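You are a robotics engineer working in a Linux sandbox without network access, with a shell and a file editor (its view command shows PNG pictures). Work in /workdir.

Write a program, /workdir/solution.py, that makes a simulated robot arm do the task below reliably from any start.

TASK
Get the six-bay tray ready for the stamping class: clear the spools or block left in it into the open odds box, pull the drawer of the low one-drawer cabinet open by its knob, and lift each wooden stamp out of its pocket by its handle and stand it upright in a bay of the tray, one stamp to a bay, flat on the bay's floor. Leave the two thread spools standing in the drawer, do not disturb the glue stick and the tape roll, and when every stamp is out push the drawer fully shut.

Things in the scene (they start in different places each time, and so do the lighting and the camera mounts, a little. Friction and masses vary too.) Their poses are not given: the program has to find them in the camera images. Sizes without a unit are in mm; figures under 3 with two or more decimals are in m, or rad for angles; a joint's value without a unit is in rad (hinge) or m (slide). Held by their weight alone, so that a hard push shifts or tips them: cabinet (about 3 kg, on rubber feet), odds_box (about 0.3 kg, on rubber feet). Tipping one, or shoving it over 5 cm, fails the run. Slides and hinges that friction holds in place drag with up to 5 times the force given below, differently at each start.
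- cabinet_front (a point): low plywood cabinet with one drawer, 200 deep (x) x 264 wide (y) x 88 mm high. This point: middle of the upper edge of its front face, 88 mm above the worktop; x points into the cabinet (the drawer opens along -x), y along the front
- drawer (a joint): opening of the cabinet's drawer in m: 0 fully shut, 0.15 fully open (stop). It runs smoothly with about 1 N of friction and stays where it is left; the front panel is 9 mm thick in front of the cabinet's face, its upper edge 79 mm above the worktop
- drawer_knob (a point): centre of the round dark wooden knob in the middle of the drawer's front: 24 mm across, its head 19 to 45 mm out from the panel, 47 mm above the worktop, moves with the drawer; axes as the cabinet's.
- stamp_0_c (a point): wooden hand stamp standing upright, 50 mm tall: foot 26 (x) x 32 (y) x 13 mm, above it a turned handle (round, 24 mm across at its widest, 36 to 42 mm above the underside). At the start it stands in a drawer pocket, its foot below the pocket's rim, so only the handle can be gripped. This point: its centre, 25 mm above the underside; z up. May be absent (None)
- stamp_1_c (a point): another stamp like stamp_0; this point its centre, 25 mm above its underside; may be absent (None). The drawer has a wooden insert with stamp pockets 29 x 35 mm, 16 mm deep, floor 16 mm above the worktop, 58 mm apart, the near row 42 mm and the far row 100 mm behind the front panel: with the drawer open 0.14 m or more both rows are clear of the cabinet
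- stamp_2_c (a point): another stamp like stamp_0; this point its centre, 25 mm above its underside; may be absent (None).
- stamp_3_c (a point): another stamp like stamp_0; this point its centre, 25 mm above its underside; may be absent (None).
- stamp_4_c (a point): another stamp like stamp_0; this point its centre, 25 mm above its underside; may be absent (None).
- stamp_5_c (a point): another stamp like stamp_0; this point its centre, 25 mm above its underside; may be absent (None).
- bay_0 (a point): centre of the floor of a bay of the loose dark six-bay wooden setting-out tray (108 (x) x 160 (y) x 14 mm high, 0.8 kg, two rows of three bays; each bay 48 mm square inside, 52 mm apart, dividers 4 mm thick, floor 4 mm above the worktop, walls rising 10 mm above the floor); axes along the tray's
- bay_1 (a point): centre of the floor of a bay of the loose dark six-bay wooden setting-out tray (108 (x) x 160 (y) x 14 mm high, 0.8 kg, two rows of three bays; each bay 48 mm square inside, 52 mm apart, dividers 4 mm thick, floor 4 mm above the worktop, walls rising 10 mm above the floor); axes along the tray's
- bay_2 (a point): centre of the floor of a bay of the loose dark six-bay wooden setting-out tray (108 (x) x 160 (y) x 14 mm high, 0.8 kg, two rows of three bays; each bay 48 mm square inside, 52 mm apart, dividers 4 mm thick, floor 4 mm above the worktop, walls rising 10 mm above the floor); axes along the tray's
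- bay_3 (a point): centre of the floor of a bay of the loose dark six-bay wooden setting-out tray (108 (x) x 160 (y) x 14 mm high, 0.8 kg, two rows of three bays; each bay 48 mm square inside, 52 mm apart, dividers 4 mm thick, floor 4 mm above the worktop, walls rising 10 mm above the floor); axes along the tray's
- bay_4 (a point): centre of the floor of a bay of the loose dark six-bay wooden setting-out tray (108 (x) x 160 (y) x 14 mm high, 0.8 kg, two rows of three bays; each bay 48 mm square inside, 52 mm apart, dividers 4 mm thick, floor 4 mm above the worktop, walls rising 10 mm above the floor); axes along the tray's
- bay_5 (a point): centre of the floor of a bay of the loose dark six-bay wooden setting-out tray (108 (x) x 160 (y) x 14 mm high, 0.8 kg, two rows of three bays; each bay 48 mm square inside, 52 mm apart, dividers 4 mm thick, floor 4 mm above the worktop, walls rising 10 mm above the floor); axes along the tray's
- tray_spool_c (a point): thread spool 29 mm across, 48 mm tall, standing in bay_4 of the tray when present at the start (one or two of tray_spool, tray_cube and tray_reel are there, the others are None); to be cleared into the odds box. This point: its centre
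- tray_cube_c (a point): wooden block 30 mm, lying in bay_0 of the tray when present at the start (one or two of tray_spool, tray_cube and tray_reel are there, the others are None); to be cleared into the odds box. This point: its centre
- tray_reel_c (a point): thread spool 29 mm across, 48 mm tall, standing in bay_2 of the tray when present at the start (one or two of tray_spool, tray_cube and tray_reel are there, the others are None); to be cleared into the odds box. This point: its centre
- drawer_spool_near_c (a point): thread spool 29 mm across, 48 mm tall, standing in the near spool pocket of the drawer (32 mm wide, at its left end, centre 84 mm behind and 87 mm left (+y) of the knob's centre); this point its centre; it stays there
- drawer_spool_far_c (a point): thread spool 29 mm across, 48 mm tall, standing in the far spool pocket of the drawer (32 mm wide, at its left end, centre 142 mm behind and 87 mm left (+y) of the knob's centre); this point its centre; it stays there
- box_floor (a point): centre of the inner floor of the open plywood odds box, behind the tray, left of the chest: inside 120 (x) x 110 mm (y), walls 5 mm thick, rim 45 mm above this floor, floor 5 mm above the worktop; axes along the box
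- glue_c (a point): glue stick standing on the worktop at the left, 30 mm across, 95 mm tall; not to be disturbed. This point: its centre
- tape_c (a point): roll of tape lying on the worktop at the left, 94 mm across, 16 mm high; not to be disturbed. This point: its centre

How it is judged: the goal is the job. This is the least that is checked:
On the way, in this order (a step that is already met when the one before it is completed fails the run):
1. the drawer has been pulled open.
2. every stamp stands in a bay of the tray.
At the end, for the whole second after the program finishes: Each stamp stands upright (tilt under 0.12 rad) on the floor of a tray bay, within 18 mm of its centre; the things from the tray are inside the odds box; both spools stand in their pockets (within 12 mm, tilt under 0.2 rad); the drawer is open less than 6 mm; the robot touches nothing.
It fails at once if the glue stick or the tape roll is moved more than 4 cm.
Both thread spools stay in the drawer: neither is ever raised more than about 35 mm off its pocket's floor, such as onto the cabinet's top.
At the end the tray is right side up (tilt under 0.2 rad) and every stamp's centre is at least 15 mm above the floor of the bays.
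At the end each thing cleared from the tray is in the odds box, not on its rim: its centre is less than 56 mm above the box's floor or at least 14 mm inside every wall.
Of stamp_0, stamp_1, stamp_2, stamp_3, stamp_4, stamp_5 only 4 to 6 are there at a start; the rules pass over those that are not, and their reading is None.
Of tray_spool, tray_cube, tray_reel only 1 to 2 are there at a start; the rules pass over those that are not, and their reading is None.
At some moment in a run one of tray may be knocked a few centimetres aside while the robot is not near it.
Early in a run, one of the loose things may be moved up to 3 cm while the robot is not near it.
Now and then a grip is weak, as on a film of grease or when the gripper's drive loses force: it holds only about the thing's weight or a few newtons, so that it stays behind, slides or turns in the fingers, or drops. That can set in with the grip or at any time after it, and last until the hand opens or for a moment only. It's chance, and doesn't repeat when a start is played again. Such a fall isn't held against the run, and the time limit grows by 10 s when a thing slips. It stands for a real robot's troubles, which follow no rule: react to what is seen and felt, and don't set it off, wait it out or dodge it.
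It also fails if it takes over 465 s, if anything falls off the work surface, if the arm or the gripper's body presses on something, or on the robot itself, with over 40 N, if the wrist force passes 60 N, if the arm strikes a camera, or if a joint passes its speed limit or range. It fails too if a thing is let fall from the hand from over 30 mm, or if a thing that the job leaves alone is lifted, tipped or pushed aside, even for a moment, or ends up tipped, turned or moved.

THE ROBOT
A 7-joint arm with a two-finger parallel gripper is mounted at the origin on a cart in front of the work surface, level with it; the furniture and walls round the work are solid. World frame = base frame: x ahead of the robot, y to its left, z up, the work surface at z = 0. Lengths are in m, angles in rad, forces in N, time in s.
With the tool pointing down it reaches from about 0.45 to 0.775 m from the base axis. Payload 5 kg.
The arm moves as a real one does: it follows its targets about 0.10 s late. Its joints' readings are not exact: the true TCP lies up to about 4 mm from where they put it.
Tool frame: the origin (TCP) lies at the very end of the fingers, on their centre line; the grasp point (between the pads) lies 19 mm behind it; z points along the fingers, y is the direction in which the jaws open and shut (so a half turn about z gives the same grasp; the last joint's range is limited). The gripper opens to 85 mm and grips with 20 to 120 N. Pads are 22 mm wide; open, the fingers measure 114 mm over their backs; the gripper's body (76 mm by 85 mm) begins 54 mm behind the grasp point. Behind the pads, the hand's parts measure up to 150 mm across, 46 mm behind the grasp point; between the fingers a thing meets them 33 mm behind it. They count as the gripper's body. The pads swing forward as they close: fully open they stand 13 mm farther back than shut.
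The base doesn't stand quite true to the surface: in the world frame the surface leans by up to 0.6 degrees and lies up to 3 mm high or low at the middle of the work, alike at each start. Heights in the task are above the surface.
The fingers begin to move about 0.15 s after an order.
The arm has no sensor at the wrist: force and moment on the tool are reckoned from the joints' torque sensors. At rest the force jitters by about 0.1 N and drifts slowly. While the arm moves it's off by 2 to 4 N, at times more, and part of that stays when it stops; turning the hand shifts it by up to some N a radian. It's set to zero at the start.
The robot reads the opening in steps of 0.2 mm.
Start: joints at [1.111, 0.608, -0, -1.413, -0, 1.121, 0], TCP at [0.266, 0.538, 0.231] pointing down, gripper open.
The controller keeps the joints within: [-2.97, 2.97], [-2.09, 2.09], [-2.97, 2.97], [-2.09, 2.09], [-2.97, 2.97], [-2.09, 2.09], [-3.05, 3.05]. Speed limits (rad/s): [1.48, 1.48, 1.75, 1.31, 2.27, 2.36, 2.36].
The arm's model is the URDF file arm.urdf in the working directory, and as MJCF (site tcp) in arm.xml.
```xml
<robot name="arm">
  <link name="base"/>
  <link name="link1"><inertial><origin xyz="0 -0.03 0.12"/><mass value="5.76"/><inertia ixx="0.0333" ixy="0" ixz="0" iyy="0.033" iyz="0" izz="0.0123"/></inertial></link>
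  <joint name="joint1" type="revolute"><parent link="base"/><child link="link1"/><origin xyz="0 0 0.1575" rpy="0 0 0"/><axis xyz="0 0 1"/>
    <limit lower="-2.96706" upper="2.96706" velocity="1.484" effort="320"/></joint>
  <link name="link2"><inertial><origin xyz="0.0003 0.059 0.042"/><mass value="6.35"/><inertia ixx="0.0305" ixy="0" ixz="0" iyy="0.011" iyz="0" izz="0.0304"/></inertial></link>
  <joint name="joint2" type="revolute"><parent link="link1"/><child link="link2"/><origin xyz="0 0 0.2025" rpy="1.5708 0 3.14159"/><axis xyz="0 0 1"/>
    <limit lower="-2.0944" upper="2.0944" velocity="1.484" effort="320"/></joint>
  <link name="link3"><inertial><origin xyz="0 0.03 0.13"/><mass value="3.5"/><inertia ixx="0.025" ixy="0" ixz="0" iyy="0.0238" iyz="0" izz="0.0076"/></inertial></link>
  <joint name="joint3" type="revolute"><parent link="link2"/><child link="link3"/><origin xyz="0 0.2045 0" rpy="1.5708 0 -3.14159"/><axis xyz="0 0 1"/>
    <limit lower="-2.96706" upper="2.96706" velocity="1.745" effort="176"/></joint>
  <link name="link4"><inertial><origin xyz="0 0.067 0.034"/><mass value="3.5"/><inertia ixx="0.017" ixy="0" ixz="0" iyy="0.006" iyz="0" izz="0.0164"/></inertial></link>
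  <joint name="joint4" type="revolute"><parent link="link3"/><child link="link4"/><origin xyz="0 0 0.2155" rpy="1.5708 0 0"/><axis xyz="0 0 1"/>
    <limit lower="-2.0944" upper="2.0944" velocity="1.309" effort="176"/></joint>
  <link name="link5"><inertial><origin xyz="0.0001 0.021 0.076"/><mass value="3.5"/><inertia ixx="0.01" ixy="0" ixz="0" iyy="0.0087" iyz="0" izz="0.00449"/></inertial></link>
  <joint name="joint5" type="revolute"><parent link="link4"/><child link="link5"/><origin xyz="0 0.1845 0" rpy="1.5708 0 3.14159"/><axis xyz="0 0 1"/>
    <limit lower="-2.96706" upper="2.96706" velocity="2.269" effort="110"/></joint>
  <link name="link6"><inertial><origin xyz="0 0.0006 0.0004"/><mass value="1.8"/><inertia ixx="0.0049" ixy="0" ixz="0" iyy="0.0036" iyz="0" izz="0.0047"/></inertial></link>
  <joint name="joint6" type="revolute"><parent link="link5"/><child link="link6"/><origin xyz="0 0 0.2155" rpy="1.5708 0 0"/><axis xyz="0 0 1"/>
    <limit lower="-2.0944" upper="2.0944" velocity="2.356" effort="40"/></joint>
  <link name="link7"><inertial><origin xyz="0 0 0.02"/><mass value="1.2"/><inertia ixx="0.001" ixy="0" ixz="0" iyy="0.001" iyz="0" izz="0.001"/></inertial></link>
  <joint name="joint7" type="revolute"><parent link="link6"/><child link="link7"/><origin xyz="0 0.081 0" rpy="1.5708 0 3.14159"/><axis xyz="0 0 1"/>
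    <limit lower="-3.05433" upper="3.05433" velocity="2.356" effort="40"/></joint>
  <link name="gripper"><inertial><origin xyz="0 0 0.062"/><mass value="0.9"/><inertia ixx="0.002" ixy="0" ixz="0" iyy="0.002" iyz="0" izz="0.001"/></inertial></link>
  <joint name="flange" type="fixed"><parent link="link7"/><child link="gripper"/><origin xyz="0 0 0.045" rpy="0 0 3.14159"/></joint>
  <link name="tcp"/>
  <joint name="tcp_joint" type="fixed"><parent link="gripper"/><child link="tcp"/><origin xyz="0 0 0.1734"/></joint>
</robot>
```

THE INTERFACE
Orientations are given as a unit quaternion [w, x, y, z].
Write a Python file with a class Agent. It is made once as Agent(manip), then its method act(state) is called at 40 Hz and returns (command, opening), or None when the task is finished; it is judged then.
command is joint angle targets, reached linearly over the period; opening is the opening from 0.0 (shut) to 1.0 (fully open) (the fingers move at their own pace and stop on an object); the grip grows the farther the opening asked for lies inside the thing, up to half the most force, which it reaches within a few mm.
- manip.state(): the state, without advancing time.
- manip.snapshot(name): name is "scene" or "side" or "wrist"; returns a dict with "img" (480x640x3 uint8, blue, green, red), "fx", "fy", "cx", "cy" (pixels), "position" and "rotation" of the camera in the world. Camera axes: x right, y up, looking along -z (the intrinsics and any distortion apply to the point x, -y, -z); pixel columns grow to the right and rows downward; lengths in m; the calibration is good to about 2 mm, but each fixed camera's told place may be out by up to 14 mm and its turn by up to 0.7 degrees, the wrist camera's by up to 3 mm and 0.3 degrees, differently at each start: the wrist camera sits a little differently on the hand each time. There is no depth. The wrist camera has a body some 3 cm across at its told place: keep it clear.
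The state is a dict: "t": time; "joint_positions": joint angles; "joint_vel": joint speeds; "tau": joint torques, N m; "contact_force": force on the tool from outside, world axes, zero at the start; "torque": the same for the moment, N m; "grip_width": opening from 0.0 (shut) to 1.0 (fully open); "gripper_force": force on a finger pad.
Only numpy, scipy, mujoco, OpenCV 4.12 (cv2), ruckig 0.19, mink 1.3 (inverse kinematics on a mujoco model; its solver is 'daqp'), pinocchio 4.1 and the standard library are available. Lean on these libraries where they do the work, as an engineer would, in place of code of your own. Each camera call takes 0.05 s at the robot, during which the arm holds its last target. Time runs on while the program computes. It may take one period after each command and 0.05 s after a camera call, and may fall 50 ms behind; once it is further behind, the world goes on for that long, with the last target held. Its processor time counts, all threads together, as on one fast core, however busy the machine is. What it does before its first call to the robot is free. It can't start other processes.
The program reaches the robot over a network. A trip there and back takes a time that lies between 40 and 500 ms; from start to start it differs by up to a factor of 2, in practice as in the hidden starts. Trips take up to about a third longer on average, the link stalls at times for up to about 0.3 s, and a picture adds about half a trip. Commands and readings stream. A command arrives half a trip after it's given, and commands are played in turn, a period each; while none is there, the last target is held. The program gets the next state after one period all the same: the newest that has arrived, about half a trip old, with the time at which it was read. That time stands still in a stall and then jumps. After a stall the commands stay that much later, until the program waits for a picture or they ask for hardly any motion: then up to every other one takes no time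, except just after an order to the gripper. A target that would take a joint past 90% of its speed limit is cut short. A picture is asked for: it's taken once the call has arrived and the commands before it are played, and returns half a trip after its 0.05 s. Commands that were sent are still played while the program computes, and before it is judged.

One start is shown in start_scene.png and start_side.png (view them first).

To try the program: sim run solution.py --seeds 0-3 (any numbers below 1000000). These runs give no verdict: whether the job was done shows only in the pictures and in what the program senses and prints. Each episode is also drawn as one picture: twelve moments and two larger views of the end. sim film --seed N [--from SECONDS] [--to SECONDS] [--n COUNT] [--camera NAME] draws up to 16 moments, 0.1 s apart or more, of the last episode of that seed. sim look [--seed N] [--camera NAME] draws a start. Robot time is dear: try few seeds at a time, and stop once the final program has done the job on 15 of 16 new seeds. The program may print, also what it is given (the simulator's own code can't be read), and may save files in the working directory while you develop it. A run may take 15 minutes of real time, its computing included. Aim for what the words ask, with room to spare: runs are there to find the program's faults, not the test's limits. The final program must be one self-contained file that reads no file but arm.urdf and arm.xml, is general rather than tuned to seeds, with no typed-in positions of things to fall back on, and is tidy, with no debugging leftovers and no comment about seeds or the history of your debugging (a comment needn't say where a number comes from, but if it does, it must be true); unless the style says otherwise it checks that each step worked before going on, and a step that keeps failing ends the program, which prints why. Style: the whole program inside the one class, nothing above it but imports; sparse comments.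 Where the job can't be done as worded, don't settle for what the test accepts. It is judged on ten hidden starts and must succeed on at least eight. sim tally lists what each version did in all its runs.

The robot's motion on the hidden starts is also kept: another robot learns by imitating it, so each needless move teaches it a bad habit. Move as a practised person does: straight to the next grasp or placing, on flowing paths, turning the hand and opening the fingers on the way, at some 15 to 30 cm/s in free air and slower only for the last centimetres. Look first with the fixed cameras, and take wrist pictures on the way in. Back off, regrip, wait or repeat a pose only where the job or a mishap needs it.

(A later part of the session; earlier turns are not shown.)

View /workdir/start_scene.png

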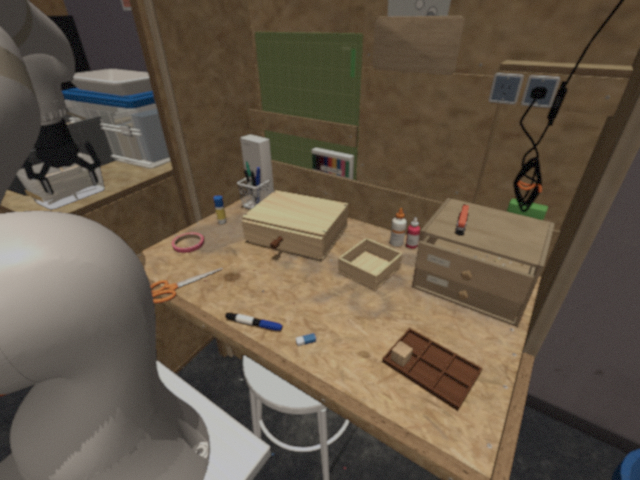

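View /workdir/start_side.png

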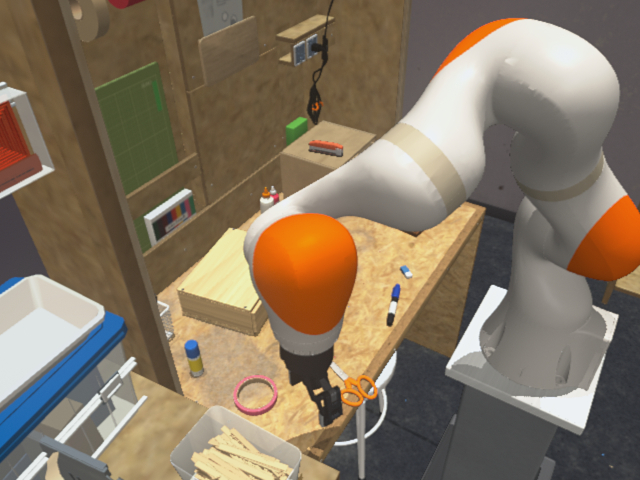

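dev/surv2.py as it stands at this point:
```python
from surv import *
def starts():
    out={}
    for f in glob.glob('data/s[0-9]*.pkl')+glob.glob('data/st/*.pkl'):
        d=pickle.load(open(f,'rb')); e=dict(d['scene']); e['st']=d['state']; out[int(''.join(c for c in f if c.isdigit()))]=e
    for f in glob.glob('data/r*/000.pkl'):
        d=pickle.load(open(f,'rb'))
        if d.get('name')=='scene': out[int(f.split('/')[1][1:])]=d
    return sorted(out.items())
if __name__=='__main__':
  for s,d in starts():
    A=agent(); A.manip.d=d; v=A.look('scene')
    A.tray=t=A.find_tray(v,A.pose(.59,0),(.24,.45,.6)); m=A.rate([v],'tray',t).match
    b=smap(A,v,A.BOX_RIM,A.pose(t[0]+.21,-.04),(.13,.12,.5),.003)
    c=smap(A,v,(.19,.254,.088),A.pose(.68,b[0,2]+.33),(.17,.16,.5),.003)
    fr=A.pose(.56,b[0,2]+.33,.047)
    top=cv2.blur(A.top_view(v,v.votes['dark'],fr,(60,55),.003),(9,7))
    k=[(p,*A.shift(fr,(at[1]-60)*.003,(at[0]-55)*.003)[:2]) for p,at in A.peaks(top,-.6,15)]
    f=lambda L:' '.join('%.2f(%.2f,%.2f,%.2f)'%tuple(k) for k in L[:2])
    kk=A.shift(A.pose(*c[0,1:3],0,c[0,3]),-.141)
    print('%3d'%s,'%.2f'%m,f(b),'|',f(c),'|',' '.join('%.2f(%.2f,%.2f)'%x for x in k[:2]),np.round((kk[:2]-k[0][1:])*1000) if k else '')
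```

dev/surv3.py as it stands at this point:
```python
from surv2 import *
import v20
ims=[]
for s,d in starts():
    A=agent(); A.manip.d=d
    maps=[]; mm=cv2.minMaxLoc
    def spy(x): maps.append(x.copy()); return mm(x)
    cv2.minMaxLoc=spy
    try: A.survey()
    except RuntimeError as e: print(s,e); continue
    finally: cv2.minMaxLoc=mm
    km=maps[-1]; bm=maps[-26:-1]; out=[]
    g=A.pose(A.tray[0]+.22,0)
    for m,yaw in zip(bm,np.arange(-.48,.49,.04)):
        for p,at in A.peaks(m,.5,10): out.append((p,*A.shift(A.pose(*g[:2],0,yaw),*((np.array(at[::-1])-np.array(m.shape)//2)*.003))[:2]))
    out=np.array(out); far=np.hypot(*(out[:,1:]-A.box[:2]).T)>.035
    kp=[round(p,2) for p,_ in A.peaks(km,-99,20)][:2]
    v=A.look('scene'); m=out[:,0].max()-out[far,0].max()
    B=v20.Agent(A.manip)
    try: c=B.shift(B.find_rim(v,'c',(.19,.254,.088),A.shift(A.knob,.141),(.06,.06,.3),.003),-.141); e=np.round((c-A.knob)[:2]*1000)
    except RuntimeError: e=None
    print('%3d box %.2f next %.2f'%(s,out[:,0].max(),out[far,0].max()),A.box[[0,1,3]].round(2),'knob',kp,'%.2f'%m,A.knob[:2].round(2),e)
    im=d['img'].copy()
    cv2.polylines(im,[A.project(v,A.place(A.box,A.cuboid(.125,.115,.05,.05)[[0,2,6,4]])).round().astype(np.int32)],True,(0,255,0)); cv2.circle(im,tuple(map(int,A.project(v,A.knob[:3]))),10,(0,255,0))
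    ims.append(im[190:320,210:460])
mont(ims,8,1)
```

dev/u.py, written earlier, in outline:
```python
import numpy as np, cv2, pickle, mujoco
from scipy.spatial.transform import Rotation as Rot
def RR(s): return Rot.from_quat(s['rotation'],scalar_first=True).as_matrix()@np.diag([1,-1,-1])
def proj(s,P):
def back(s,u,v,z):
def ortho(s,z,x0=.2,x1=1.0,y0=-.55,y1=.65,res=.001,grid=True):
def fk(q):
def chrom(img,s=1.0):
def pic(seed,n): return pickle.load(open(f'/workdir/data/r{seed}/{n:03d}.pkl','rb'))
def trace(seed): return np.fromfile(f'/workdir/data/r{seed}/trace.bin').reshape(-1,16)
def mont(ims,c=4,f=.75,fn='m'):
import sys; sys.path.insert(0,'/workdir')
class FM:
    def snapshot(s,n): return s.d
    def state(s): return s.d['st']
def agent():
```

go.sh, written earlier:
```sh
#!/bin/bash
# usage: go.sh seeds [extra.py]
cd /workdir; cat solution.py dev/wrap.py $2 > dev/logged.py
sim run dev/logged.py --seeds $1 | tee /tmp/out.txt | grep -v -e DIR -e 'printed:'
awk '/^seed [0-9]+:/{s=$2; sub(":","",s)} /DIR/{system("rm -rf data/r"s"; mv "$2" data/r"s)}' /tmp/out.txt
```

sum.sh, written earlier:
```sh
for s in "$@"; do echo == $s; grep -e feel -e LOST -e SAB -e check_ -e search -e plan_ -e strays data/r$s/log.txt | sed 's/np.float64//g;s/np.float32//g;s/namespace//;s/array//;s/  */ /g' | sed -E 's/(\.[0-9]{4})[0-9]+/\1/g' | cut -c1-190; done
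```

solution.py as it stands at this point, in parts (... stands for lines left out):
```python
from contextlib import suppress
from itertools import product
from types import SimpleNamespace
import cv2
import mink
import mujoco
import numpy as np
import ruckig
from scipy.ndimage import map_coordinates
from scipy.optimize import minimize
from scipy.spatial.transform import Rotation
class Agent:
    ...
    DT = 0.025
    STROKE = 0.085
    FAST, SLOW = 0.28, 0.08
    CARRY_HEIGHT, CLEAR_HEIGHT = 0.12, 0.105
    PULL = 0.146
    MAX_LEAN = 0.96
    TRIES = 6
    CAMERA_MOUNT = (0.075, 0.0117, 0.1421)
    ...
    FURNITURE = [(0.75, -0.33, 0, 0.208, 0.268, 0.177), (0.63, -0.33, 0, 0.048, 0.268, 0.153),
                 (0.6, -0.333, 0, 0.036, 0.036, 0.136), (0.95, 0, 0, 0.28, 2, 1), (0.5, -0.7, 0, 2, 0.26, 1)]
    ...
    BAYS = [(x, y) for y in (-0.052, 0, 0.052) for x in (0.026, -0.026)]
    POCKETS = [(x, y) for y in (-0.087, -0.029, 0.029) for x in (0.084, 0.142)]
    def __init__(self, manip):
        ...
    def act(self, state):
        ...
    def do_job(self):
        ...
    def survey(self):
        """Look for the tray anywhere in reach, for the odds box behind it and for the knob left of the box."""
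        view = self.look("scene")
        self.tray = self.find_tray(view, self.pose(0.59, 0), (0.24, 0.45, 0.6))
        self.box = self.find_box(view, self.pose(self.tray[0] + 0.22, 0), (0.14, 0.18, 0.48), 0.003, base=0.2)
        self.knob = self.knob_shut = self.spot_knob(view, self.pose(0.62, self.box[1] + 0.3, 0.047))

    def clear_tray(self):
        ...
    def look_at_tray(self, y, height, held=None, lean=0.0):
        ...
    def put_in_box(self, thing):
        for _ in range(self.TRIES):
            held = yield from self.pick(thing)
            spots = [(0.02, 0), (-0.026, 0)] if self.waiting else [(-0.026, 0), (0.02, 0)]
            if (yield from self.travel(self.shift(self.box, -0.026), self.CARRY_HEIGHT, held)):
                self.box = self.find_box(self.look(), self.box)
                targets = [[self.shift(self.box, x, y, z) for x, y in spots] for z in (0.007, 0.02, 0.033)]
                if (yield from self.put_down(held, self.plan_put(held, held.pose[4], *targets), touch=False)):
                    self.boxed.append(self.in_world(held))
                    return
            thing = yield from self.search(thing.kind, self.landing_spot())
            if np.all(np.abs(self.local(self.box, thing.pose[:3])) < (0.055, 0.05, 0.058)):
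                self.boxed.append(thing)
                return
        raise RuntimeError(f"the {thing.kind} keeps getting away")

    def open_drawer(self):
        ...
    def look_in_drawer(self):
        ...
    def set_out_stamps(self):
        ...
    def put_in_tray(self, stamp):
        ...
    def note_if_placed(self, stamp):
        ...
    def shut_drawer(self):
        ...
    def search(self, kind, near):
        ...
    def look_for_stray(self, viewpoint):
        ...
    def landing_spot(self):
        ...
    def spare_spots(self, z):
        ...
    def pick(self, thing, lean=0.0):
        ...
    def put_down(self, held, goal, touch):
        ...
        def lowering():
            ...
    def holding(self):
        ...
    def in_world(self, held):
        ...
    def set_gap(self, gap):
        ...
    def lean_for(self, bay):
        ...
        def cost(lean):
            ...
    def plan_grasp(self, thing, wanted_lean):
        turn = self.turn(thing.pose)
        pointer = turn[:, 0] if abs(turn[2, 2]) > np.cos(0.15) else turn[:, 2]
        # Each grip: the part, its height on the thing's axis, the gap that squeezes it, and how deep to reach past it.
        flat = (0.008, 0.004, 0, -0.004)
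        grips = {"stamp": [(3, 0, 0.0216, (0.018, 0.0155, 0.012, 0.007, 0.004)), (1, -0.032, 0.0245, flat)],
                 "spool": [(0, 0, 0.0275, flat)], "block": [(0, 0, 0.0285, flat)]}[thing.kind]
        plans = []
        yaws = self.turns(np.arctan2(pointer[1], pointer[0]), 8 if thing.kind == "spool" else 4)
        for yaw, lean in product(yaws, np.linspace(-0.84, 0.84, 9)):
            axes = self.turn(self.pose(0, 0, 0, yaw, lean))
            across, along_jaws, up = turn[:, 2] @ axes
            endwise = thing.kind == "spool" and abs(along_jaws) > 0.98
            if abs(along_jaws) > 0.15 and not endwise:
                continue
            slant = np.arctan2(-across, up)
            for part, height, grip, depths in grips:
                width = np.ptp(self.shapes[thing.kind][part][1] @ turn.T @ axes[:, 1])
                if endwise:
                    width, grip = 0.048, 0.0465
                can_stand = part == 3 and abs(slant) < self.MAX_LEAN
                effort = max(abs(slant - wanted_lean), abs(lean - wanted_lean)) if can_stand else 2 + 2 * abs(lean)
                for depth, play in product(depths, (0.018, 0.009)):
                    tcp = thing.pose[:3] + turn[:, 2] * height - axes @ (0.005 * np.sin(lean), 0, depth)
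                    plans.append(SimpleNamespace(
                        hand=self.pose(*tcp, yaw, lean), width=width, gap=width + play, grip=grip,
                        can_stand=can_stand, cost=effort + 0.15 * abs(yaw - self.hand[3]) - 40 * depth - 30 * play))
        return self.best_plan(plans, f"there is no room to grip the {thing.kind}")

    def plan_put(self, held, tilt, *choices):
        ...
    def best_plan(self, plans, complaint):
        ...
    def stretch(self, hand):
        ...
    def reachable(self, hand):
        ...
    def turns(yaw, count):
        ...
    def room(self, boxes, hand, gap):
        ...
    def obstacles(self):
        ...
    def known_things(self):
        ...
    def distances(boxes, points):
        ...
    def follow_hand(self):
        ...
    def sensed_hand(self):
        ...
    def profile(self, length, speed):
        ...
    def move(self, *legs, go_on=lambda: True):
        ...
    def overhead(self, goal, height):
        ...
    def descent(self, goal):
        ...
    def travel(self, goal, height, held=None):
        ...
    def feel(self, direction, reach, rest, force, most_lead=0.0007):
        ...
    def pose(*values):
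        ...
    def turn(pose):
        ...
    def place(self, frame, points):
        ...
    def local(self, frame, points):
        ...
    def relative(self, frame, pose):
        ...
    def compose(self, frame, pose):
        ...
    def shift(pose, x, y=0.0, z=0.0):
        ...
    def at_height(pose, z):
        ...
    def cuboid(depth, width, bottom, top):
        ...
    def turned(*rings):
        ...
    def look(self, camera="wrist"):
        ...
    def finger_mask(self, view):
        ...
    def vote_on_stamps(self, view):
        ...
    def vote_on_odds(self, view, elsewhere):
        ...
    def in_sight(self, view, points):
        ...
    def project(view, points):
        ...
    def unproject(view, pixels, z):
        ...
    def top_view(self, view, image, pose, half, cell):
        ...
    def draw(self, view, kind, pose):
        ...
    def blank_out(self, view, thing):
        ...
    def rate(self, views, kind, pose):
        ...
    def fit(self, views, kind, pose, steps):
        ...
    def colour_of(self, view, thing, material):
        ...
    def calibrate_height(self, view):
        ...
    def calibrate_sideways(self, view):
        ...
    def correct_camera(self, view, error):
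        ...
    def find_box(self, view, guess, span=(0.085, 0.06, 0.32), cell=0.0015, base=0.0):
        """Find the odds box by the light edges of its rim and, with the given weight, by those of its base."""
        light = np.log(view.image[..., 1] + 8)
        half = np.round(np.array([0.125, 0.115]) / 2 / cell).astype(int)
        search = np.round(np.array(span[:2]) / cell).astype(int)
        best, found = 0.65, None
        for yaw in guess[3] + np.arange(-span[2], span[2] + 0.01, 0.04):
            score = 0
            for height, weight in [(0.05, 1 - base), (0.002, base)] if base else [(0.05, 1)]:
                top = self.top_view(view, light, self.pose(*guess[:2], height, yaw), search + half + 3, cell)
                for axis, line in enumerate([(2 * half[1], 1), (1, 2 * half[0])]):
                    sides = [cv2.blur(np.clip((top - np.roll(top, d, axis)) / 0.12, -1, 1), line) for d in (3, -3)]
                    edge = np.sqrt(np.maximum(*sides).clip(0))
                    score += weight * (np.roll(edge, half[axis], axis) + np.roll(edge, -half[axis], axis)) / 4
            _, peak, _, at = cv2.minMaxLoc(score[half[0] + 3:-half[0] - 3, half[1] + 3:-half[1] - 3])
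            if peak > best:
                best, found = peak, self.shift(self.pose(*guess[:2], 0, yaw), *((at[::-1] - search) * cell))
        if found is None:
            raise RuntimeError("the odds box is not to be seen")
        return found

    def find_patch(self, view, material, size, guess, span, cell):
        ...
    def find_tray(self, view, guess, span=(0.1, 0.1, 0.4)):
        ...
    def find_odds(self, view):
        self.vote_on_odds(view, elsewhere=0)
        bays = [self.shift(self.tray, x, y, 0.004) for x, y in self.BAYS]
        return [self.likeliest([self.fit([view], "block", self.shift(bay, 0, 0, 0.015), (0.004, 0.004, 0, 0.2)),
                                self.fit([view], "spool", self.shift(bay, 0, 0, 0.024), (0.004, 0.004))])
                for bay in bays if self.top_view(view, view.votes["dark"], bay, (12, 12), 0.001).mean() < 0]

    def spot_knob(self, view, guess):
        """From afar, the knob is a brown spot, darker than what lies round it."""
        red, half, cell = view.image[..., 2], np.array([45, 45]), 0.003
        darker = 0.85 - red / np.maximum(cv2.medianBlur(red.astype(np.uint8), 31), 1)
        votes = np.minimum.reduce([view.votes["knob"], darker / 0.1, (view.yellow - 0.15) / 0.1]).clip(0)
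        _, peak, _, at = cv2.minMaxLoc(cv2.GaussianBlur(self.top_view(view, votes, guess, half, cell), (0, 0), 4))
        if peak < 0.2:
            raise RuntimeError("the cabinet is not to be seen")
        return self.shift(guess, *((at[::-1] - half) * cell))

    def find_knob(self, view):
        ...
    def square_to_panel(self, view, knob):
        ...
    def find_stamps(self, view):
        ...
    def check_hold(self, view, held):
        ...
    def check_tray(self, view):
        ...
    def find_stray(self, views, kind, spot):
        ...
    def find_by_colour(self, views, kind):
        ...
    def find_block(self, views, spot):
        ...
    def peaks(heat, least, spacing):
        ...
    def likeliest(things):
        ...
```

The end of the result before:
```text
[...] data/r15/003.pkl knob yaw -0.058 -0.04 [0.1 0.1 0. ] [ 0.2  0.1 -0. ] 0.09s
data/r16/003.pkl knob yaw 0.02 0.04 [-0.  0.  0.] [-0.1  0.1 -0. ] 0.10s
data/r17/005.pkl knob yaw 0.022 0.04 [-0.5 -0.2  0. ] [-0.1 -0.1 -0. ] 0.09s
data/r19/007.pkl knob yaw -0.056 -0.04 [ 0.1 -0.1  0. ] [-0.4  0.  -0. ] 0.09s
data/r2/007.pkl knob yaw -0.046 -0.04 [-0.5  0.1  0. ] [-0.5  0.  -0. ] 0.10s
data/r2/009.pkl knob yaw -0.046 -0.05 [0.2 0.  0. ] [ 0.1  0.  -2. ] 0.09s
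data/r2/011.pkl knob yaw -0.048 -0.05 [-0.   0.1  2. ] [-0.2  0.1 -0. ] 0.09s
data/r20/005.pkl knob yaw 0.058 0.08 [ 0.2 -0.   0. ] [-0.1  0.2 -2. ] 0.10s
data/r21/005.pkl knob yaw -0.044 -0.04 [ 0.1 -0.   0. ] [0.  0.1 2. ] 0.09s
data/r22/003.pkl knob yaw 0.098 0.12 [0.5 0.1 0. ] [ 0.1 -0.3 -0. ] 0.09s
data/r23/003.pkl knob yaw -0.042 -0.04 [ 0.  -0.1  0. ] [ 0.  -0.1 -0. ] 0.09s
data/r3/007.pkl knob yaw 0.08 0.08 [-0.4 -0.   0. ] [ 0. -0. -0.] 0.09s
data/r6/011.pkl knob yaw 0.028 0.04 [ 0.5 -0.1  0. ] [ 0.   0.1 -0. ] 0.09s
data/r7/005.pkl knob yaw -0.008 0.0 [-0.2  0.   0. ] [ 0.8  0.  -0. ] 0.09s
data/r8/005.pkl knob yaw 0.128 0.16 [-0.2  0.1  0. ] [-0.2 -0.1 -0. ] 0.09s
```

```bash
cd /workdir/dev && cat > k4.py <<'E'
from surv2 import *
R=[]
for s,d in starts():
    A=agent(); A.manip.d=d; v=A.look('scene')
    t=A.find_tray(v,A.pose(.59,0),(.24,.45,.6)); b=A.find_box(v,A.pose(t[0]+.22,0),(.14,.18,.48),.003,.2); g=A.pose(.62,b[1]+.3,.047)
    red=v.image[...,2]; med=np.maximum(cv2.medianBlur(red.astype(np.uint8),31),1); gr=v.image[...,1]; mg=np.maximum(cv2.medianBlur(gr.astype(np.uint8),31),1)
    k=v.votes['knob']; row=[]
    for vo in (k,np.minimum(k,(.85-red/med)/.1),np.minimum(k,(v.yellow-.15)/.1),np.minimum(k,(.85-gr/mg)/.1),v.votes['dark']):
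        m=cv2.GaussianBlur(A.top_view(v,vo.clip(0),g,np.array([45,45]),.003),(0,0),4)
        row+=[p for p,_ in A.peaks(m,-99,20)][:2]
    R.append(row)
    if s in(12,206,219,22): print(s,np.round(row,2))
R=np.array(R); print(R.min(0).round(2),R.max(0).round(2))
E
python k4.py
```

```text
12 [0.24 0.   0.06 0.   0.24 0.   0.2  0.   0.01 0.  ]
22 [0.41 0.   0.3  0.   0.41 0.   0.41 0.   0.17 0.  ]
206 [0.69 0.   0.2  0.   0.69 0.   0.57 0.01 0.58 0.  ]
219 [0.6  0.   0.23 0.   0.6  0.   0.43 0.01 0.47 0.  ]
[0.24 0.   0.06 0.   0.24 0.   0.2  0.   0.01 0.  ] [0.81 0.01 0.72 0.08 0.81 0.01 0.76 0.02 0.72 0.01]
```

```bash
cd /workdir && python - <<'E'
s=open('solution.py').read()
def rep(a,b):
    global s
    assert s.count(a)==1,a
    s=s.replace(a,b)
a=s.index("    def spot_knob("); b=s.index("        _, peak, _, at = cv2.minMaxLoc(cv2.GaussianBlur(self.top_view(view, votes")
s=s[:a]+'''    def spot_knob(self, view, guess):
        """From afar, the cabinet may be lost in shadows, but its knob shows as a reddish-brown spot."""
        half, cell = np.array([42, 42]), 0.003
        votes = np.minimum(view.votes["knob"], (view.yellow - 0.15) / 0.1).clip(0)
'''+s[b:]
rep("""        if peak < 0.2:
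            raise RuntimeError("the cabinet""","""        if peak < 0.06:
            raise RuntimeError("the cabinet""")
rep("best, found = 0.65, None","best, found = 0.7, None")
rep("self.box[1] + 0.3,","self.box[1] + 0.29,")
open('solution.py','w').write(s)
E
cd dev; python surv3.py | awk '{print}' | sed -E 's/.*knob//' | sort | sed -n '1,4p;$p'; cd ..; dev/go.sh 110,111,205,12; bash dev/sum.sh 110 111 205 12 | grep -e == -e LOST -e search -e 'feel (False'; grep -h -e 'fit knob' -e correct_c -e look_in data/r{110,111,205,12}/log.txt
```

```text
 [0.24, 0.0] 0.15 [0.57 0.24] [-6. -6.]
 [0.41, 0.0] 0.15 [0.56 0.16] [-12.  -9.]
 [0.48, 0.0] 0.19 [0.62 0.19] [-11.  -3.]
 [0.52, 0.0] 0.10 [0.64 0.21] [-0.  1.]
 [0.81, 0.01] 0.17 [0.6  0.24] [-12.  -6.]
seed 110: ran (75.89 s, 1.07 s of it while the program computed)
  peaks (forces smoothed over 0.04 s; joint_speed as a share of its limit): {'wrist_N': 17.64, 'joint_speed': 0.53}
    Done: 2 in the odds box, 5 stamps in the tray, drawer shut.
seed 111: ran (85.78 s, 1.28 s of it while the program computed)
  peaks (forces smoothed over 0.04 s; joint_speed as a share of its limit): {'wrist_N': 17.33, 'joint_speed': 0.74}
    Done: 2 in the odds box, 6 stamps in the tray, drawer shut.
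seed 205: ran (69.0 s, 1.02 s of it while the program computed)
  peaks (forces smoothed over 0.04 s; joint_speed as a share of its limit): {'wrist_N': 18.28, 'joint_speed': 0.5}
    Done: 1 in the odds box, 5 stamps in the tray, drawer shut.
seed 12: ran (72.42 s, 1.02 s of it while the program computed)
  peaks (forces smoothed over 0.04 s; joint_speed as a share of its limit): {'wrist_N': 14.99, 'joint_speed': 0.54}
    Done: 2 in the odds box, 4 stamps in the tray, drawer shut.
seed 12 drawn, picture: /workdir/pics/film_102_12.png
seed 110 drawn, picture: /workdir/pics/film_102_110.png
seed 111 drawn, picture: /workdir/pics/film_102_111.png
seed 205 drawn, picture: /workdir/pics/film_102_205.png
4 run
== 110
== 111
== 205
== 12
4.60 correct_camera [-0.      0.      0.0017]
20.29 correct_camera [0.0042 0.0001 0.0017]
20.29 fit knob [0.6193 0.1936 0.047  0.     0.     0.    ] v=3384 m=0.97 a=3504
20.29 fit knob [0.6198 0.1933 0.047  0.058  0.     0.    ] v=3450 m=0.98 a=3535
24.48 pic 6 wrist look_in_drawer
25.04 look_in_drawer (array([-0.146, -0.   ,  0.   ]), 5)
69.20 pic 13 wrist look_in_drawer
69.80 look_in_drawer (array([-0.146, -0.   ,  0.   ]), 0)
74.45 fit knob [0.6197 0.1939 0.047  0.058  0.     0.    ] v=4192 m=0.98 a=4270
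4.83 correct_camera [-0.      0.      0.0037]
21.05 correct_camera [0.0035 0.0007 0.0037]
21.05 fit knob [0.5645 0.1574 0.047  0.     0.     0.    ] v=3169 m=0.92 a=3437
21.05 fit knob [0.5644 0.1568 0.047  0.102  0.     0.    ] v=3272 m=0.95 a=3453
25.25 pic 6 wrist look_in_drawer
25.73 look_in_drawer (array([-0.1445,  0.    ,  0.    ]), 6)
78.64 pic 15 wrist look_in_drawer
79.24 look_in_drawer (array([-0.1445,  0.    ,  0.    ]), 0)
84.33 fit knob [0.5647 0.1569 0.047  0.102  0.     0.    ] v=4033 m=0.96 a=4193
4.83 correct_camera [-0.      0.      0.0028]
12.32 correct_camera [ 0.0004 -0.0013  0.0028]
12.32 fit knob [0.6162 0.1786 0.047  0.     0.     0.    ] v=3305 m=0.96 a=3459
12.32 fit knob [ 0.6163  0.1787  0.047  -0.022   0.      0.    ] v=3325 m=0.96 a=3465
16.45 pic 4 wrist look_in_drawer
16.96 look_in_drawer (array([-0.1445,  0.    ,  0.    ]), 5)
61.98 pic 11 wrist look_in_drawer
62.48 look_in_drawer (array([-0.1445,  0.    ,  0.    ]), 0)
67.59 fit knob [ 0.6168  0.1789  0.047  -0.022   0.      0.    ] v=4111 m=0.97 a=4241
4.99 correct_camera [-0.     -0.      0.0028]
22.11 correct_camera [0.0021 0.0001 0.0028]
22.11 fit knob [0.5711 0.2442 0.047  0.     0.     0.    ] v=3391 m=0.96 a=3517
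22.11 fit knob [ 0.5712  0.2443  0.047  -0.024   0.      0.    ] v=3392 m=0.96 a=3528
26.24 pic 6 wrist look_in_drawer
26.88 look_in_drawer (array([-0.146,  0.   ,  0.   ]), 4)
65.33 pic 12 wrist look_in_drawer
65.97 look_in_drawer (array([-0.1455, -0.    ,  0.    ]), 0)
70.95 fit knob [ 0.5709  0.2448  0.047  -0.024   0.      0.    ] v=4101 m=0.97 a=4233
```

```bash
cd /workdir && cat > dev/mc2.py <<'E'
import sys,time,os; sys.path.insert(0,'/workdir/dev'); os.chdir('/workdir')
from u import *
from types import SimpleNamespace as S
from multiprocessing import Pool
def one(seed):
    rng=np.random.default_rng(seed); U=rng.uniform
    A=agent(); F=np.array(A.FURNITURE)
    A.tray=A.pose(U(.39,.52),U(-.38,-.23),0,U(-.42,.42))
    A.knob=A.knob_shut=A.pose(U(.54,.64),U(.14,.24),.047); A.box=A.pose(U(.60,.69),U(-.135,-.045),0,U(-.18,.18))
    T=[S(kind='spool',pose=A.shift(A.tray,-.026,-.052,.028)),S(kind='spool',pose=A.shift(A.tray,.026,0,.028)),S(kind='block',pose=A.shift(A.tray,-.026+U(-.004,.004),.052+U(-.004,.004),.019)+A.pose(0,0,0,U(-.15,.15)))]
    del T[rng.integers(3)]
    out=[]; rm=[1]
    def run(g):
        for i,_ in enumerate(g):
            if i%3==0: rm[0]=min(rm[0],A.room(F,A.hand,A.gap))
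    try:
      while T:
        A.hand=A.at_height(A.shift(A.tray,-.026),.14); th=T.pop(0); A.waiting=T
        pl=A.plan_grasp(th,0); A.gap=pl.gap; run(A.move(*A.overhead(pl.hand,.105),*A.descent(pl.hand))); A.gap=pl.grip
        held=S(kind=th.kind,pose=A.relative(A.hand,th.pose),gap=min(pl.gap,pl.width+.012),can_stand=pl.can_stand)
        run(A.travel(A.shift(A.box,-.026),.12))
        spots = [(0.02, 0), (-0.026, 0)] if A.waiting else [(-0.026, 0), (0.02, 0)]
        if len(sys.argv)>2: spots=[(x,y) for x,_ in spots for y in (0,.012)]
        g=A.plan_put(held,held.pose[4],*[[A.shift(A.box, x, y, z) for x, y in spots] for z in (0.007, 0.02, 0.033)]); run(A.move(*A.overhead(g,A.hand[2]),*A.descent(g)))
        A.boxed.append(A.in_world(held))
        if abs(pl.hand[4])>.1 or abs(pl.hand[3])>.6 or abs(g[3]-A.box[3])>.1 or g[2]>.03 or pl.room<.004: out.append('%s g(%.1f,%.1f,r%.1f) p%.1f z%.0f'%(th.kind,pl.hand[3],pl.hand[4],pl.room*1000,g[3],g[2]*1000))
    except RuntimeError as e: out.append('FAIL '+str(e))
    return A.box[[0,1,3]],A.tray[:2],rm[0],out
if __name__=='__main__':
    R=Pool(4).map(one,range(int(sys.argv[1])))
    for b,t,r,o in sorted(R,key=lambda r:r[0][1]):
        if o or r<.003: print(b.round(3),t.round(2),'%.4f'%r,' | '.join(o))
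E
python dev/mc2.py 160; echo; python dev/mc2.py 160 y
```

```text
[ 0.647 -0.135  0.089] [ 0.51 -0.3 ] 0.0014 spool g(0.1,0.0,r6.0) p1.7 z23 | spool g(-3.0,0.0,r6.0) p0.9 z36
[ 0.679 -0.135  0.116] [ 0.47 -0.25] 0.0041 spool g(0.2,0.0,r6.0) p1.7 z23 | block g(0.2,0.0,r5.0) p1.7 z22
[ 0.614 -0.134  0.17 ] [ 0.47 -0.26] 0.0104 spool g(-0.3,0.0,r6.0) p1.7 z23 | block g(-0.3,0.0,r5.0) p1.7 z22
[ 0.643 -0.134  0.146] [ 0.45 -0.33] 0.0083 spool g(0.2,0.0,r6.0) p1.7 z23 | block g(0.0,0.0,r5.0) p1.7 z22
[ 0.641 -0.134  0.002] [ 0.45 -0.37] 0.0086 spool g(-0.2,0.0,r6.0) p1.6 z23 | block g(-0.2,0.0,r5.0) p1.6 z22
[ 0.671 -0.134 -0.108] [ 0.48 -0.33] 0.0065 spool g(-0.3,0.0,r6.0) p1.5 z23 | block g(-0.3,0.0,r5.0) p1.5 z22
[ 0.681 -0.132  0.079] [ 0.42 -0.25] 0.0023 spool g(-0.1,0.0,r6.0) p1.6 z23 | block g(-0.2,0.0,r5.0) p1.6 z22
[ 0.667 -0.132 -0.162] [ 0.48 -0.32] 0.0076 spool g(0.0,0.0,r6.0) p1.4 z23 | block g(0.1,0.0,r5.0) p1.4 z22
[ 0.677 -0.132 -0.179] [ 0.47 -0.37] 0.0022 spool g(-0.1,0.0,r6.0) p1.4 z23 | block g(-0.2,0.0,r5.0) p1.4 z22
[ 0.604 -0.13  -0.116] [ 0.51 -0.37] 0.0044 spool g(0.9,0.0,r4.4) p2.2 z36
[ 0.658 -0.129  0.02 ] [ 0.49 -0.25] 0.0058 spool g(0.0,0.0,r6.0) p1.6 z23 | block g(0.2,0.0,r5.0) p1.6 z22
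[ 0.679 -0.129  0.073] [ 0.51 -0.3 ] -0.0005 spool g(0.2,0.0,r6.0) p1.6 z23 | spool g(0.2,-0.2,r4.1) p0.9 z38
[ 0.684 -0.129 -0.133] [ 0.41 -0.31] 0.0074 spool g(0.1,0.0,r6.0) p1.4 z23 | block g(0.0,0.0,r5.0) p1.4 z22
[ 0.662 -0.127  0.166] [ 0.48 -0.27] 0.0057 spool g(0.0,0.0,r6.0) p1.7 z23 | block g(0.1,0.0,r5.0) p1.7 z22
[ 0.606 -0.126  0.175] [ 0.43 -0.31] 0.0175 spool g(-0.3,0.0,r6.0) p1.7 z23 | block g(-0.3,0.0,r5.0) p1.7 z22
[ 0.625 -0.126  0.07 ] [ 0.52 -0.26] 0.0123 spool g(0.1,0.0,r6.0) p1.6 z23 | block g(0.1,0.0,r5.0) p1.6 z22
[ 0.676 -0.126 -0.022] [ 0.51 -0.28] 0.0059 spool g(-0.4,-0.2,r4.1) p1.5 z25 | block g(-0.3,0.0,r5.0) p1.5 z22
[ 0.614 -0.125  0.081] [ 0.49 -0.32] 0.0082 spool g(-0.1,0.0,r6.0) p1.7 z23 | spool g(0.7,0.0,r6.0) p-0.7 z36
[ 0.662 -0.123  0.009] [ 0.45 -0.25] 0.0096 spool g(0.1,0.0,r6.0) p1.6 z23 | block g(0.0,0.0,r5.0) p1.6 z22
[ 0.618 -0.121  0.001] [ 0.46 -0.25] 0.0029 
[ 0.629 -0.117  0.129] [ 0.49 -0.27] 0.0025 spool g(-0.8,0.0,r6.0) p0.1 z23
[ 0.685 -0.115 -0.07 ] [ 0.52 -0.25] 0.0045 spool g(-0.2,-0.2,r4.1) p-0.1 z25
[ 0.631 -0.11  -0.164] [ 0.51 -0.25] 0.0089 spool g(-0.4,-0.2,r4.1) p-0.2 z25
[ 0.612 -0.106 -0.111] [ 0.52 -0.37] 0.0040 spool g(-2.7,0.0,r6.0) p-0.1 z23 | block g(-0.3,0.0,r4.0) p-0.1 z22
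[ 0.689 -0.104  0.176] [ 0.52 -0.26] 0.0066 spool g(0.1,-0.2,r4.1) p0.2 z25
[ 0.654 -0.1   -0.074] [ 0.49 -0.23] 0.0038 spool g(-0.4,0.0,r3.8) p-0.1 z23
[ 0.685 -0.1    0.029] [ 0.51 -0.3 ] 0.0089 spool g(-0.3,-0.2,r4.1) p0.0 z25
[ 0.635 -0.098 -0.164] [ 0.49 -0.26] 0.0111 spool g(0.8,0.0,r6.0) p-0.2 z23
[ 0.688 -0.097 -0.14 ] [ 0.49 -0.29] 0.0050 spool g(1.7,0.0,r6.0) p-0.1 z23
[ 0.658 -0.096  0.005] [ 0.48 -0.36] 0.0167 spool g(0.7,0.0,r6.0) p0.0 z23
[ 0.611 -0.092 -0.045] [ 0.51 -0.37] 0.0113 spool g(-2.8,0.0,r6.0) p-0.0 z23
[ 0.651 -0.086 -0.046] [ 0.5  -0.37] 0.0039 spool g(0.6,0.0,r3.9) p-0.0 z23
[ 0.643 -0.084 -0.056] [ 0.5  -0.34] 0.0058 spool g(0.7,0.0,r5.8) p-0.1 z23
[ 0.603 -0.074  0.154] [ 0.51 -0.24] 0.0118 spool g(-2.5,0.0,r6.0) p0.2 z23
[ 0.612 -0.073  0.123] [ 0.51 -0.35] 0.0125 spool g(0.3,-0.2,r4.1) p0.1 z25
[ 0.627 -0.072 -0.039] [ 0.5  -0.36] 0.0035 spool g(0.9,0.0,r3.5) p-0.0 z23
[ 0.672 -0.067  0.057] [ 0.52 -0.3 ] 0.0075 spool g(0.0,-0.2,r4.1) p0.1 z25
[ 0.649 -0.066  0.078] [ 0.5  -0.33] 0.0139 spool g(-3.0,0.0,r6.0) p0.1 z23
[ 0.67  -0.064  0.134] [ 0.5  -0.31] 0.0048 spool g(-0.9,0.0,r4.8) p0.1 z27
[ 0.654 -0.064  0.148] [ 0.5  -0.29] 0.0055 spool g(-1.0,0.0,r5.5) p0.1 z23
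[ 0.635 -0.063 -0.147] [ 0.49 -0.3 ] 0.0097 spool g(-1.0,0.0,r6.0) p-0.1 z23
[ 0.634 -0.063 -0.117] [ 0.51 -0.3 ] 0.0142 spool g(0.4,-0.2,r4.1) p-0.1 z25
[ 0.621 -0.061  0.134] [ 0.52 -0.3 ] 0.0061 spool g(-0.1,-0.2,r4.1) p0.1 z25
[ 0.682 -0.058  0.151] [ 0.5  -0.34] 0.0033 spool g(0.9,0.0,r3.3) p0.2 z23
[ 0.683 -0.057 -0.049] [ 0.51 -0.33] 0.0094 spool g(0.2,-0.2,r4.1) p-0.0 z25
[ 0.63  -0.056  0.162] [ 0.5  -0.25] 0.0119 spool g(1.0,0.0,r6.0) p0.2 z36
[ 0.653 -0.052  0.123] [ 0.48 -0.31] 0.0081 spool g(-0.1,0.0,r6.0) p0.1 z36
[ 0.605 -0.048 -0.021] [ 0.52 -0.3 ] 0.0056 spool g(-0.0,-0.2,r4.1) p-0.0 z25
[ 0.634 -0.045  0.147] [ 0.5  -0.29] 0.0055 spool g(-0.9,0.0,r5.5) p0.1 z23

[ 0.647 -0.135  0.089] [ 0.51 -0.3 ] 0.0088 spool g(0.1,0.0,r6.0) p1.7 z23 | spool g(-3.0,0.0,r6.0) p-0.7 z23
[ 0.679 -0.135  0.116] [ 0.47 -0.25] 0.0021 
[ 0.643 -0.134  0.146] [ 0.45 -0.33] 0.0029 
[ 0.641 -0.134  0.002] [ 0.45 -0.37] 0.0008 spool g(-0.2,0.0,r6.0) p1.6 z23
[ 0.671 -0.134 -0.108] [ 0.48 -0.33] 0.0029 spool g(-0.3,0.0,r6.0) p1.5 z23
[ 0.681 -0.132  0.079] [ 0.42 -0.25] 0.0023 
[ 0.677 -0.132 -0.179] [ 0.47 -0.37] 0.0022 
[ 0.604 -0.13  -0.116] [ 0.51 -0.37] 0.0017 spool g(0.9,0.0,r4.4) p-0.1 z23
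[ 0.679 -0.129  0.073] [ 0.51 -0.3 ] -0.0005 spool g(0.2,-0.2,r4.1) p0.1 z25
[ 0.676 -0.126 -0.022] [ 0.51 -0.28] 0.0059 spool g(-0.4,-0.2,r4.1) p-0.0 z25
[ 0.614 -0.125  0.081] [ 0.49 -0.32] 0.0082 spool g(0.7,0.0,r6.0) p0.1 z23
[ 0.629 -0.117  0.129] [ 0.49 -0.27] 0.0067 spool g(-0.8,0.0,r6.0) p0.1 z23
[ 0.685 -0.115 -0.07 ] [ 0.52 -0.25] 0.0045 spool g(-0.2,-0.2,r4.1) p-0.1 z25
[ 0.631 -0.11  -0.164] [ 0.51 -0.25] 0.0089 spool g(-0.4,-0.2,r4.1) p-0.2 z25
[ 0.612 -0.106 -0.111] [ 0.52 -0.37] 0.0040 spool g(-2.7,0.0,r6.0) p-0.1 z23 | block g(-0.3,0.0,r4.0) p-0.1 z22
[ 0.689 -0.104  0.176] [ 0.52 -0.26] 0.0066 spool g(0.1,-0.2,r4.1) p0.2 z25
[ 0.654 -0.1   -0.074] [ 0.49 -0.23] 0.0038 spool g(-0.4,0.0,r3.8) p-0.1 z23
[ 0.685 -0.1    0.029] [ 0.51 -0.3 ] 0.0089 spool g(-0.3,-0.2,r4.1) p0.0 z25
[ 0.635 -0.098 -0.164] [ 0.49 -0.26] 0.0111 spool g(0.8,0.0,r6.0) p-0.2 z23
[ 0.688 -0.097 -0.14 ] [ 0.49 -0.29] 0.0050 spool g(1.7,0.0,r6.0) p-0.1 z23
[ 0.658 -0.096  0.005] [ 0.48 -0.36] 0.0167 spool g(0.7,0.0,r6.0) p0.0 z23
[ 0.611 -0.092 -0.045] [ 0.51 -0.37] 0.0113 spool g(-2.8,0.0,r6.0) p-0.0 z23
[ 0.651 -0.086 -0.046] [ 0.5  -0.37] 0.0039 spool g(0.6,0.0,r3.9) p-0.0 z23
[ 0.643 -0.084 -0.056] [ 0.5  -0.34] 0.0058 spool g(0.7,0.0,r5.8) p-0.1 z23
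[ 0.603 -0.074  0.154] [ 0.51 -0.24] 0.0118 spool g(-2.5,0.0,r6.0) p0.2 z23
[ 0.612 -0.073  0.123] [ 0.51 -0.35] 0.0125 spool g(0.3,-0.2,r4.1) p0.1 z25
[ 0.627 -0.072 -0.039] [ 0.5  -0.36] 0.0035 spool g(0.9,0.0,r3.5) p-0.0 z23
[ 0.672 -0.067  0.057] [ 0.52 -0.3 ] 0.0075 spool g(0.0,-0.2,r4.1) p0.1 z25
[ 0.649 -0.066  0.078] [ 0.5  -0.33] 0.0139 spool g(-3.0,0.0,r6.0) p0.1 z23
[ 0.67  -0.064  0.134] [ 0.5  -0.31] 0.0048 spool g(-0.9,0.0,r4.8) p0.1 z27
[ 0.654 -0.064  0.148] [ 0.5  -0.29] 0.0055 spool g(-1.0,0.0,r5.5) p0.1 z23
[ 0.635 -0.063 -0.147] [ 0.49 -0.3 ] 0.0097 spool g(-1.0,0.0,r6.0) p-0.1 z23
[ 0.634 -0.063 -0.117] [ 0.51 -0.3 ] 0.0142 spool g(0.4,-0.2,r4.1) p-0.1 z25
[ 0.621 -0.061  0.134] [ 0.52 -0.3 ] 0.0061 spool g(-0.1,-0.2,r4.1) p0.1 z25
[ 0.682 -0.058  0.151] [ 0.5  -0.34] 0.0033 spool g(0.9,0.0,r3.3) p0.2 z23
[ 0.683 -0.057 -0.049] [ 0.51 -0.33] 0.0094 spool g(0.2,-0.2,r4.1) p-0.0 z25
[ 0.63  -0.056  0.162] [ 0.5  -0.25] 0.0119 spool g(1.0,0.0,r6.0) p0.9 z23
[ 0.653 -0.052  0.123] [ 0.48 -0.31] 0.0081 spool g(-0.1,0.0,r6.0) p0.9 z23
[ 0.605 -0.048 -0.021] [ 0.52 -0.3 ] 0.0056 spool g(-0.0,-0.2,r4.1) p-0.0 z25
[ 0.634 -0.045  0.147] [ 0.5  -0.29] 0.0055 spool g(-0.9,0.0,r5.5) p0.1 z23
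```

```bash
cd /workdir && python - <<'E'
s=open('solution.py').read()
def rep(a,b):
    global s
    assert s.count(a)==1,a
    s=s.replace(a,b)
rep("spots = [(0.02, 0), (-0.026, 0)] if self.waiting else [(-0.026, 0), (0.02, 0)]","spots = list(product((0.02, -0.026) if self.waiting else (-0.026, 0.02), (0, 0.012)))")
rep("else 2 + 2 * abs(lean)","else 2 + 1.3 * abs(lean)")
rep("effort + 0.15 *","effort + 0.25 *")
open('solution.py','w').write(s)
E
python dev/mc2.py 160 y | grep -E 'FAIL|g\(-?[123]|p-?[123]'; python dev/mc.py 60 | tail -5 | cut -c1-200; awk 'length>122{print FNR": "length}' solution.py; md5sum solution.py; sim run solution.py --seeds 300-303
```

```text
[ 0.647 -0.135  0.089] [ 0.51 -0.3 ] 0.0067 spool g(0.1,0.0,r6.0) p1.7 z23 | spool g(0.1,-0.2,r4.1) p-0.7 z25
[ 0.641 -0.134  0.002] [ 0.45 -0.37] 0.0008 spool g(-0.2,0.0,r6.0) p1.6 z23
[ 0.671 -0.134 -0.108] [ 0.48 -0.33] 0.0029 spool g(-0.3,0.0,r6.0) p1.5 z23
[ 0.654 -0.064  0.148] [ 0.5  -0.29] 0.0055 spool g(-1.0,0.0,r5.5) p0.1 z23
[ 0.635 -0.063 -0.147] [ 0.49 -0.3 ] 0.0097 spool g(-1.0,0.0,r6.0) p-0.1 z23
[ 0.63  -0.056  0.162] [ 0.5  -0.25] 0.0119 spool g(1.0,0.0,r6.0) p0.9 z23
[ 0.536 -0.229 -0.314] 0.0086 [0.001 0.   ] 2:w-0.2 g(0.0,-0.2,z40) p-0.3 | 3:w-0.2 g(0.0,-0.2,z40) p-0.3 | 4:w-0.4 g(0.0,-0.4,z42) p-0.3 | 5:w-0.4 g(0.0,-0.4,z42) p-1.6 SPARE | 5:w-0.4 g(0.0,-0.4,z42
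[ 0.537 -0.356 -0.206] 0.0065 [0. 0.] 4:w-0.2 g(0.0,-0.2,z40) p-0.2 | 5:w0.0 g(0.0,0.0,z37) p0.6
[ 0.539 -0.351  0.145] 0.0051 [0. 0.] 5:w-0.4 g(0.2,-0.4,z42) p0.1
[ 0.548 -0.329 -0.191] 0.0087 [0. 0.] 4:w-0.2 g(0.1,-0.2,z40) p-0.2 | 5:w-0.4 g(0.1,-0.4,z42) p-1.6 SPARE | 5:w-0.4 g(0.1,-0.4,z42) p-1.6 SPARE | 5:w-0.4 g(0.1,-0.4,z42) p-1.6 SPARE | FAIL
fails 3 of 60
888: 123
cdbd3a7efb42e32f66af983880525f2f  solution.py
seed 300: ran (70.94 s, 1.11 s of it while the program computed)
  peaks (forces smoothed over 0.04 s; joint_speed as a share of its limit): {'wrist_N': 25.11, 'joint_speed': 0.48}
  printed:
    Done: 1 in the odds box, 5 stamps in the tray, drawer shut.
seed 301: ran (79.63 s, 2.48 s of it while the program computed)
  peaks (forces smoothed over 0.04 s; joint_speed as a share of its limit): {'wrist_N': 26.98, 'joint_speed': 0.55}
  printed:
    Done: 1 in the odds box, 5 stamps in the tray, drawer shut.
seed 302: ran (72.48 s, 0.98 s of it while the program computed)
  peaks (forces smoothed over 0.04 s; joint_speed as a share of its limit): {'wrist_N': 18.91, 'joint_speed': 0.52}
  printed:
    Done: 2 in the odds box, 4 stamps in the tray, drawer shut.
seed 303: ran (71.86 s, 1.0 s of it while the program computed)
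  peaks (forces smoothed over 0.04 s; joint_speed as a share of its limit): {'wrist_N': 14.87, 'joint_speed': 0.52}
  printed:
    Done: 2 in the odds box, 4 stamps in the tray, drawer shut.
seed 300 drawn, picture: /workdir/pics/film_106_300.png
seed 301 drawn, picture: /workdir/pics/film_106_301.png
seed 302 drawn, picture: /workdir/pics/film_106_302.png
seed 303 drawn, picture: /workdir/pics/film_106_303.png
4 run
```

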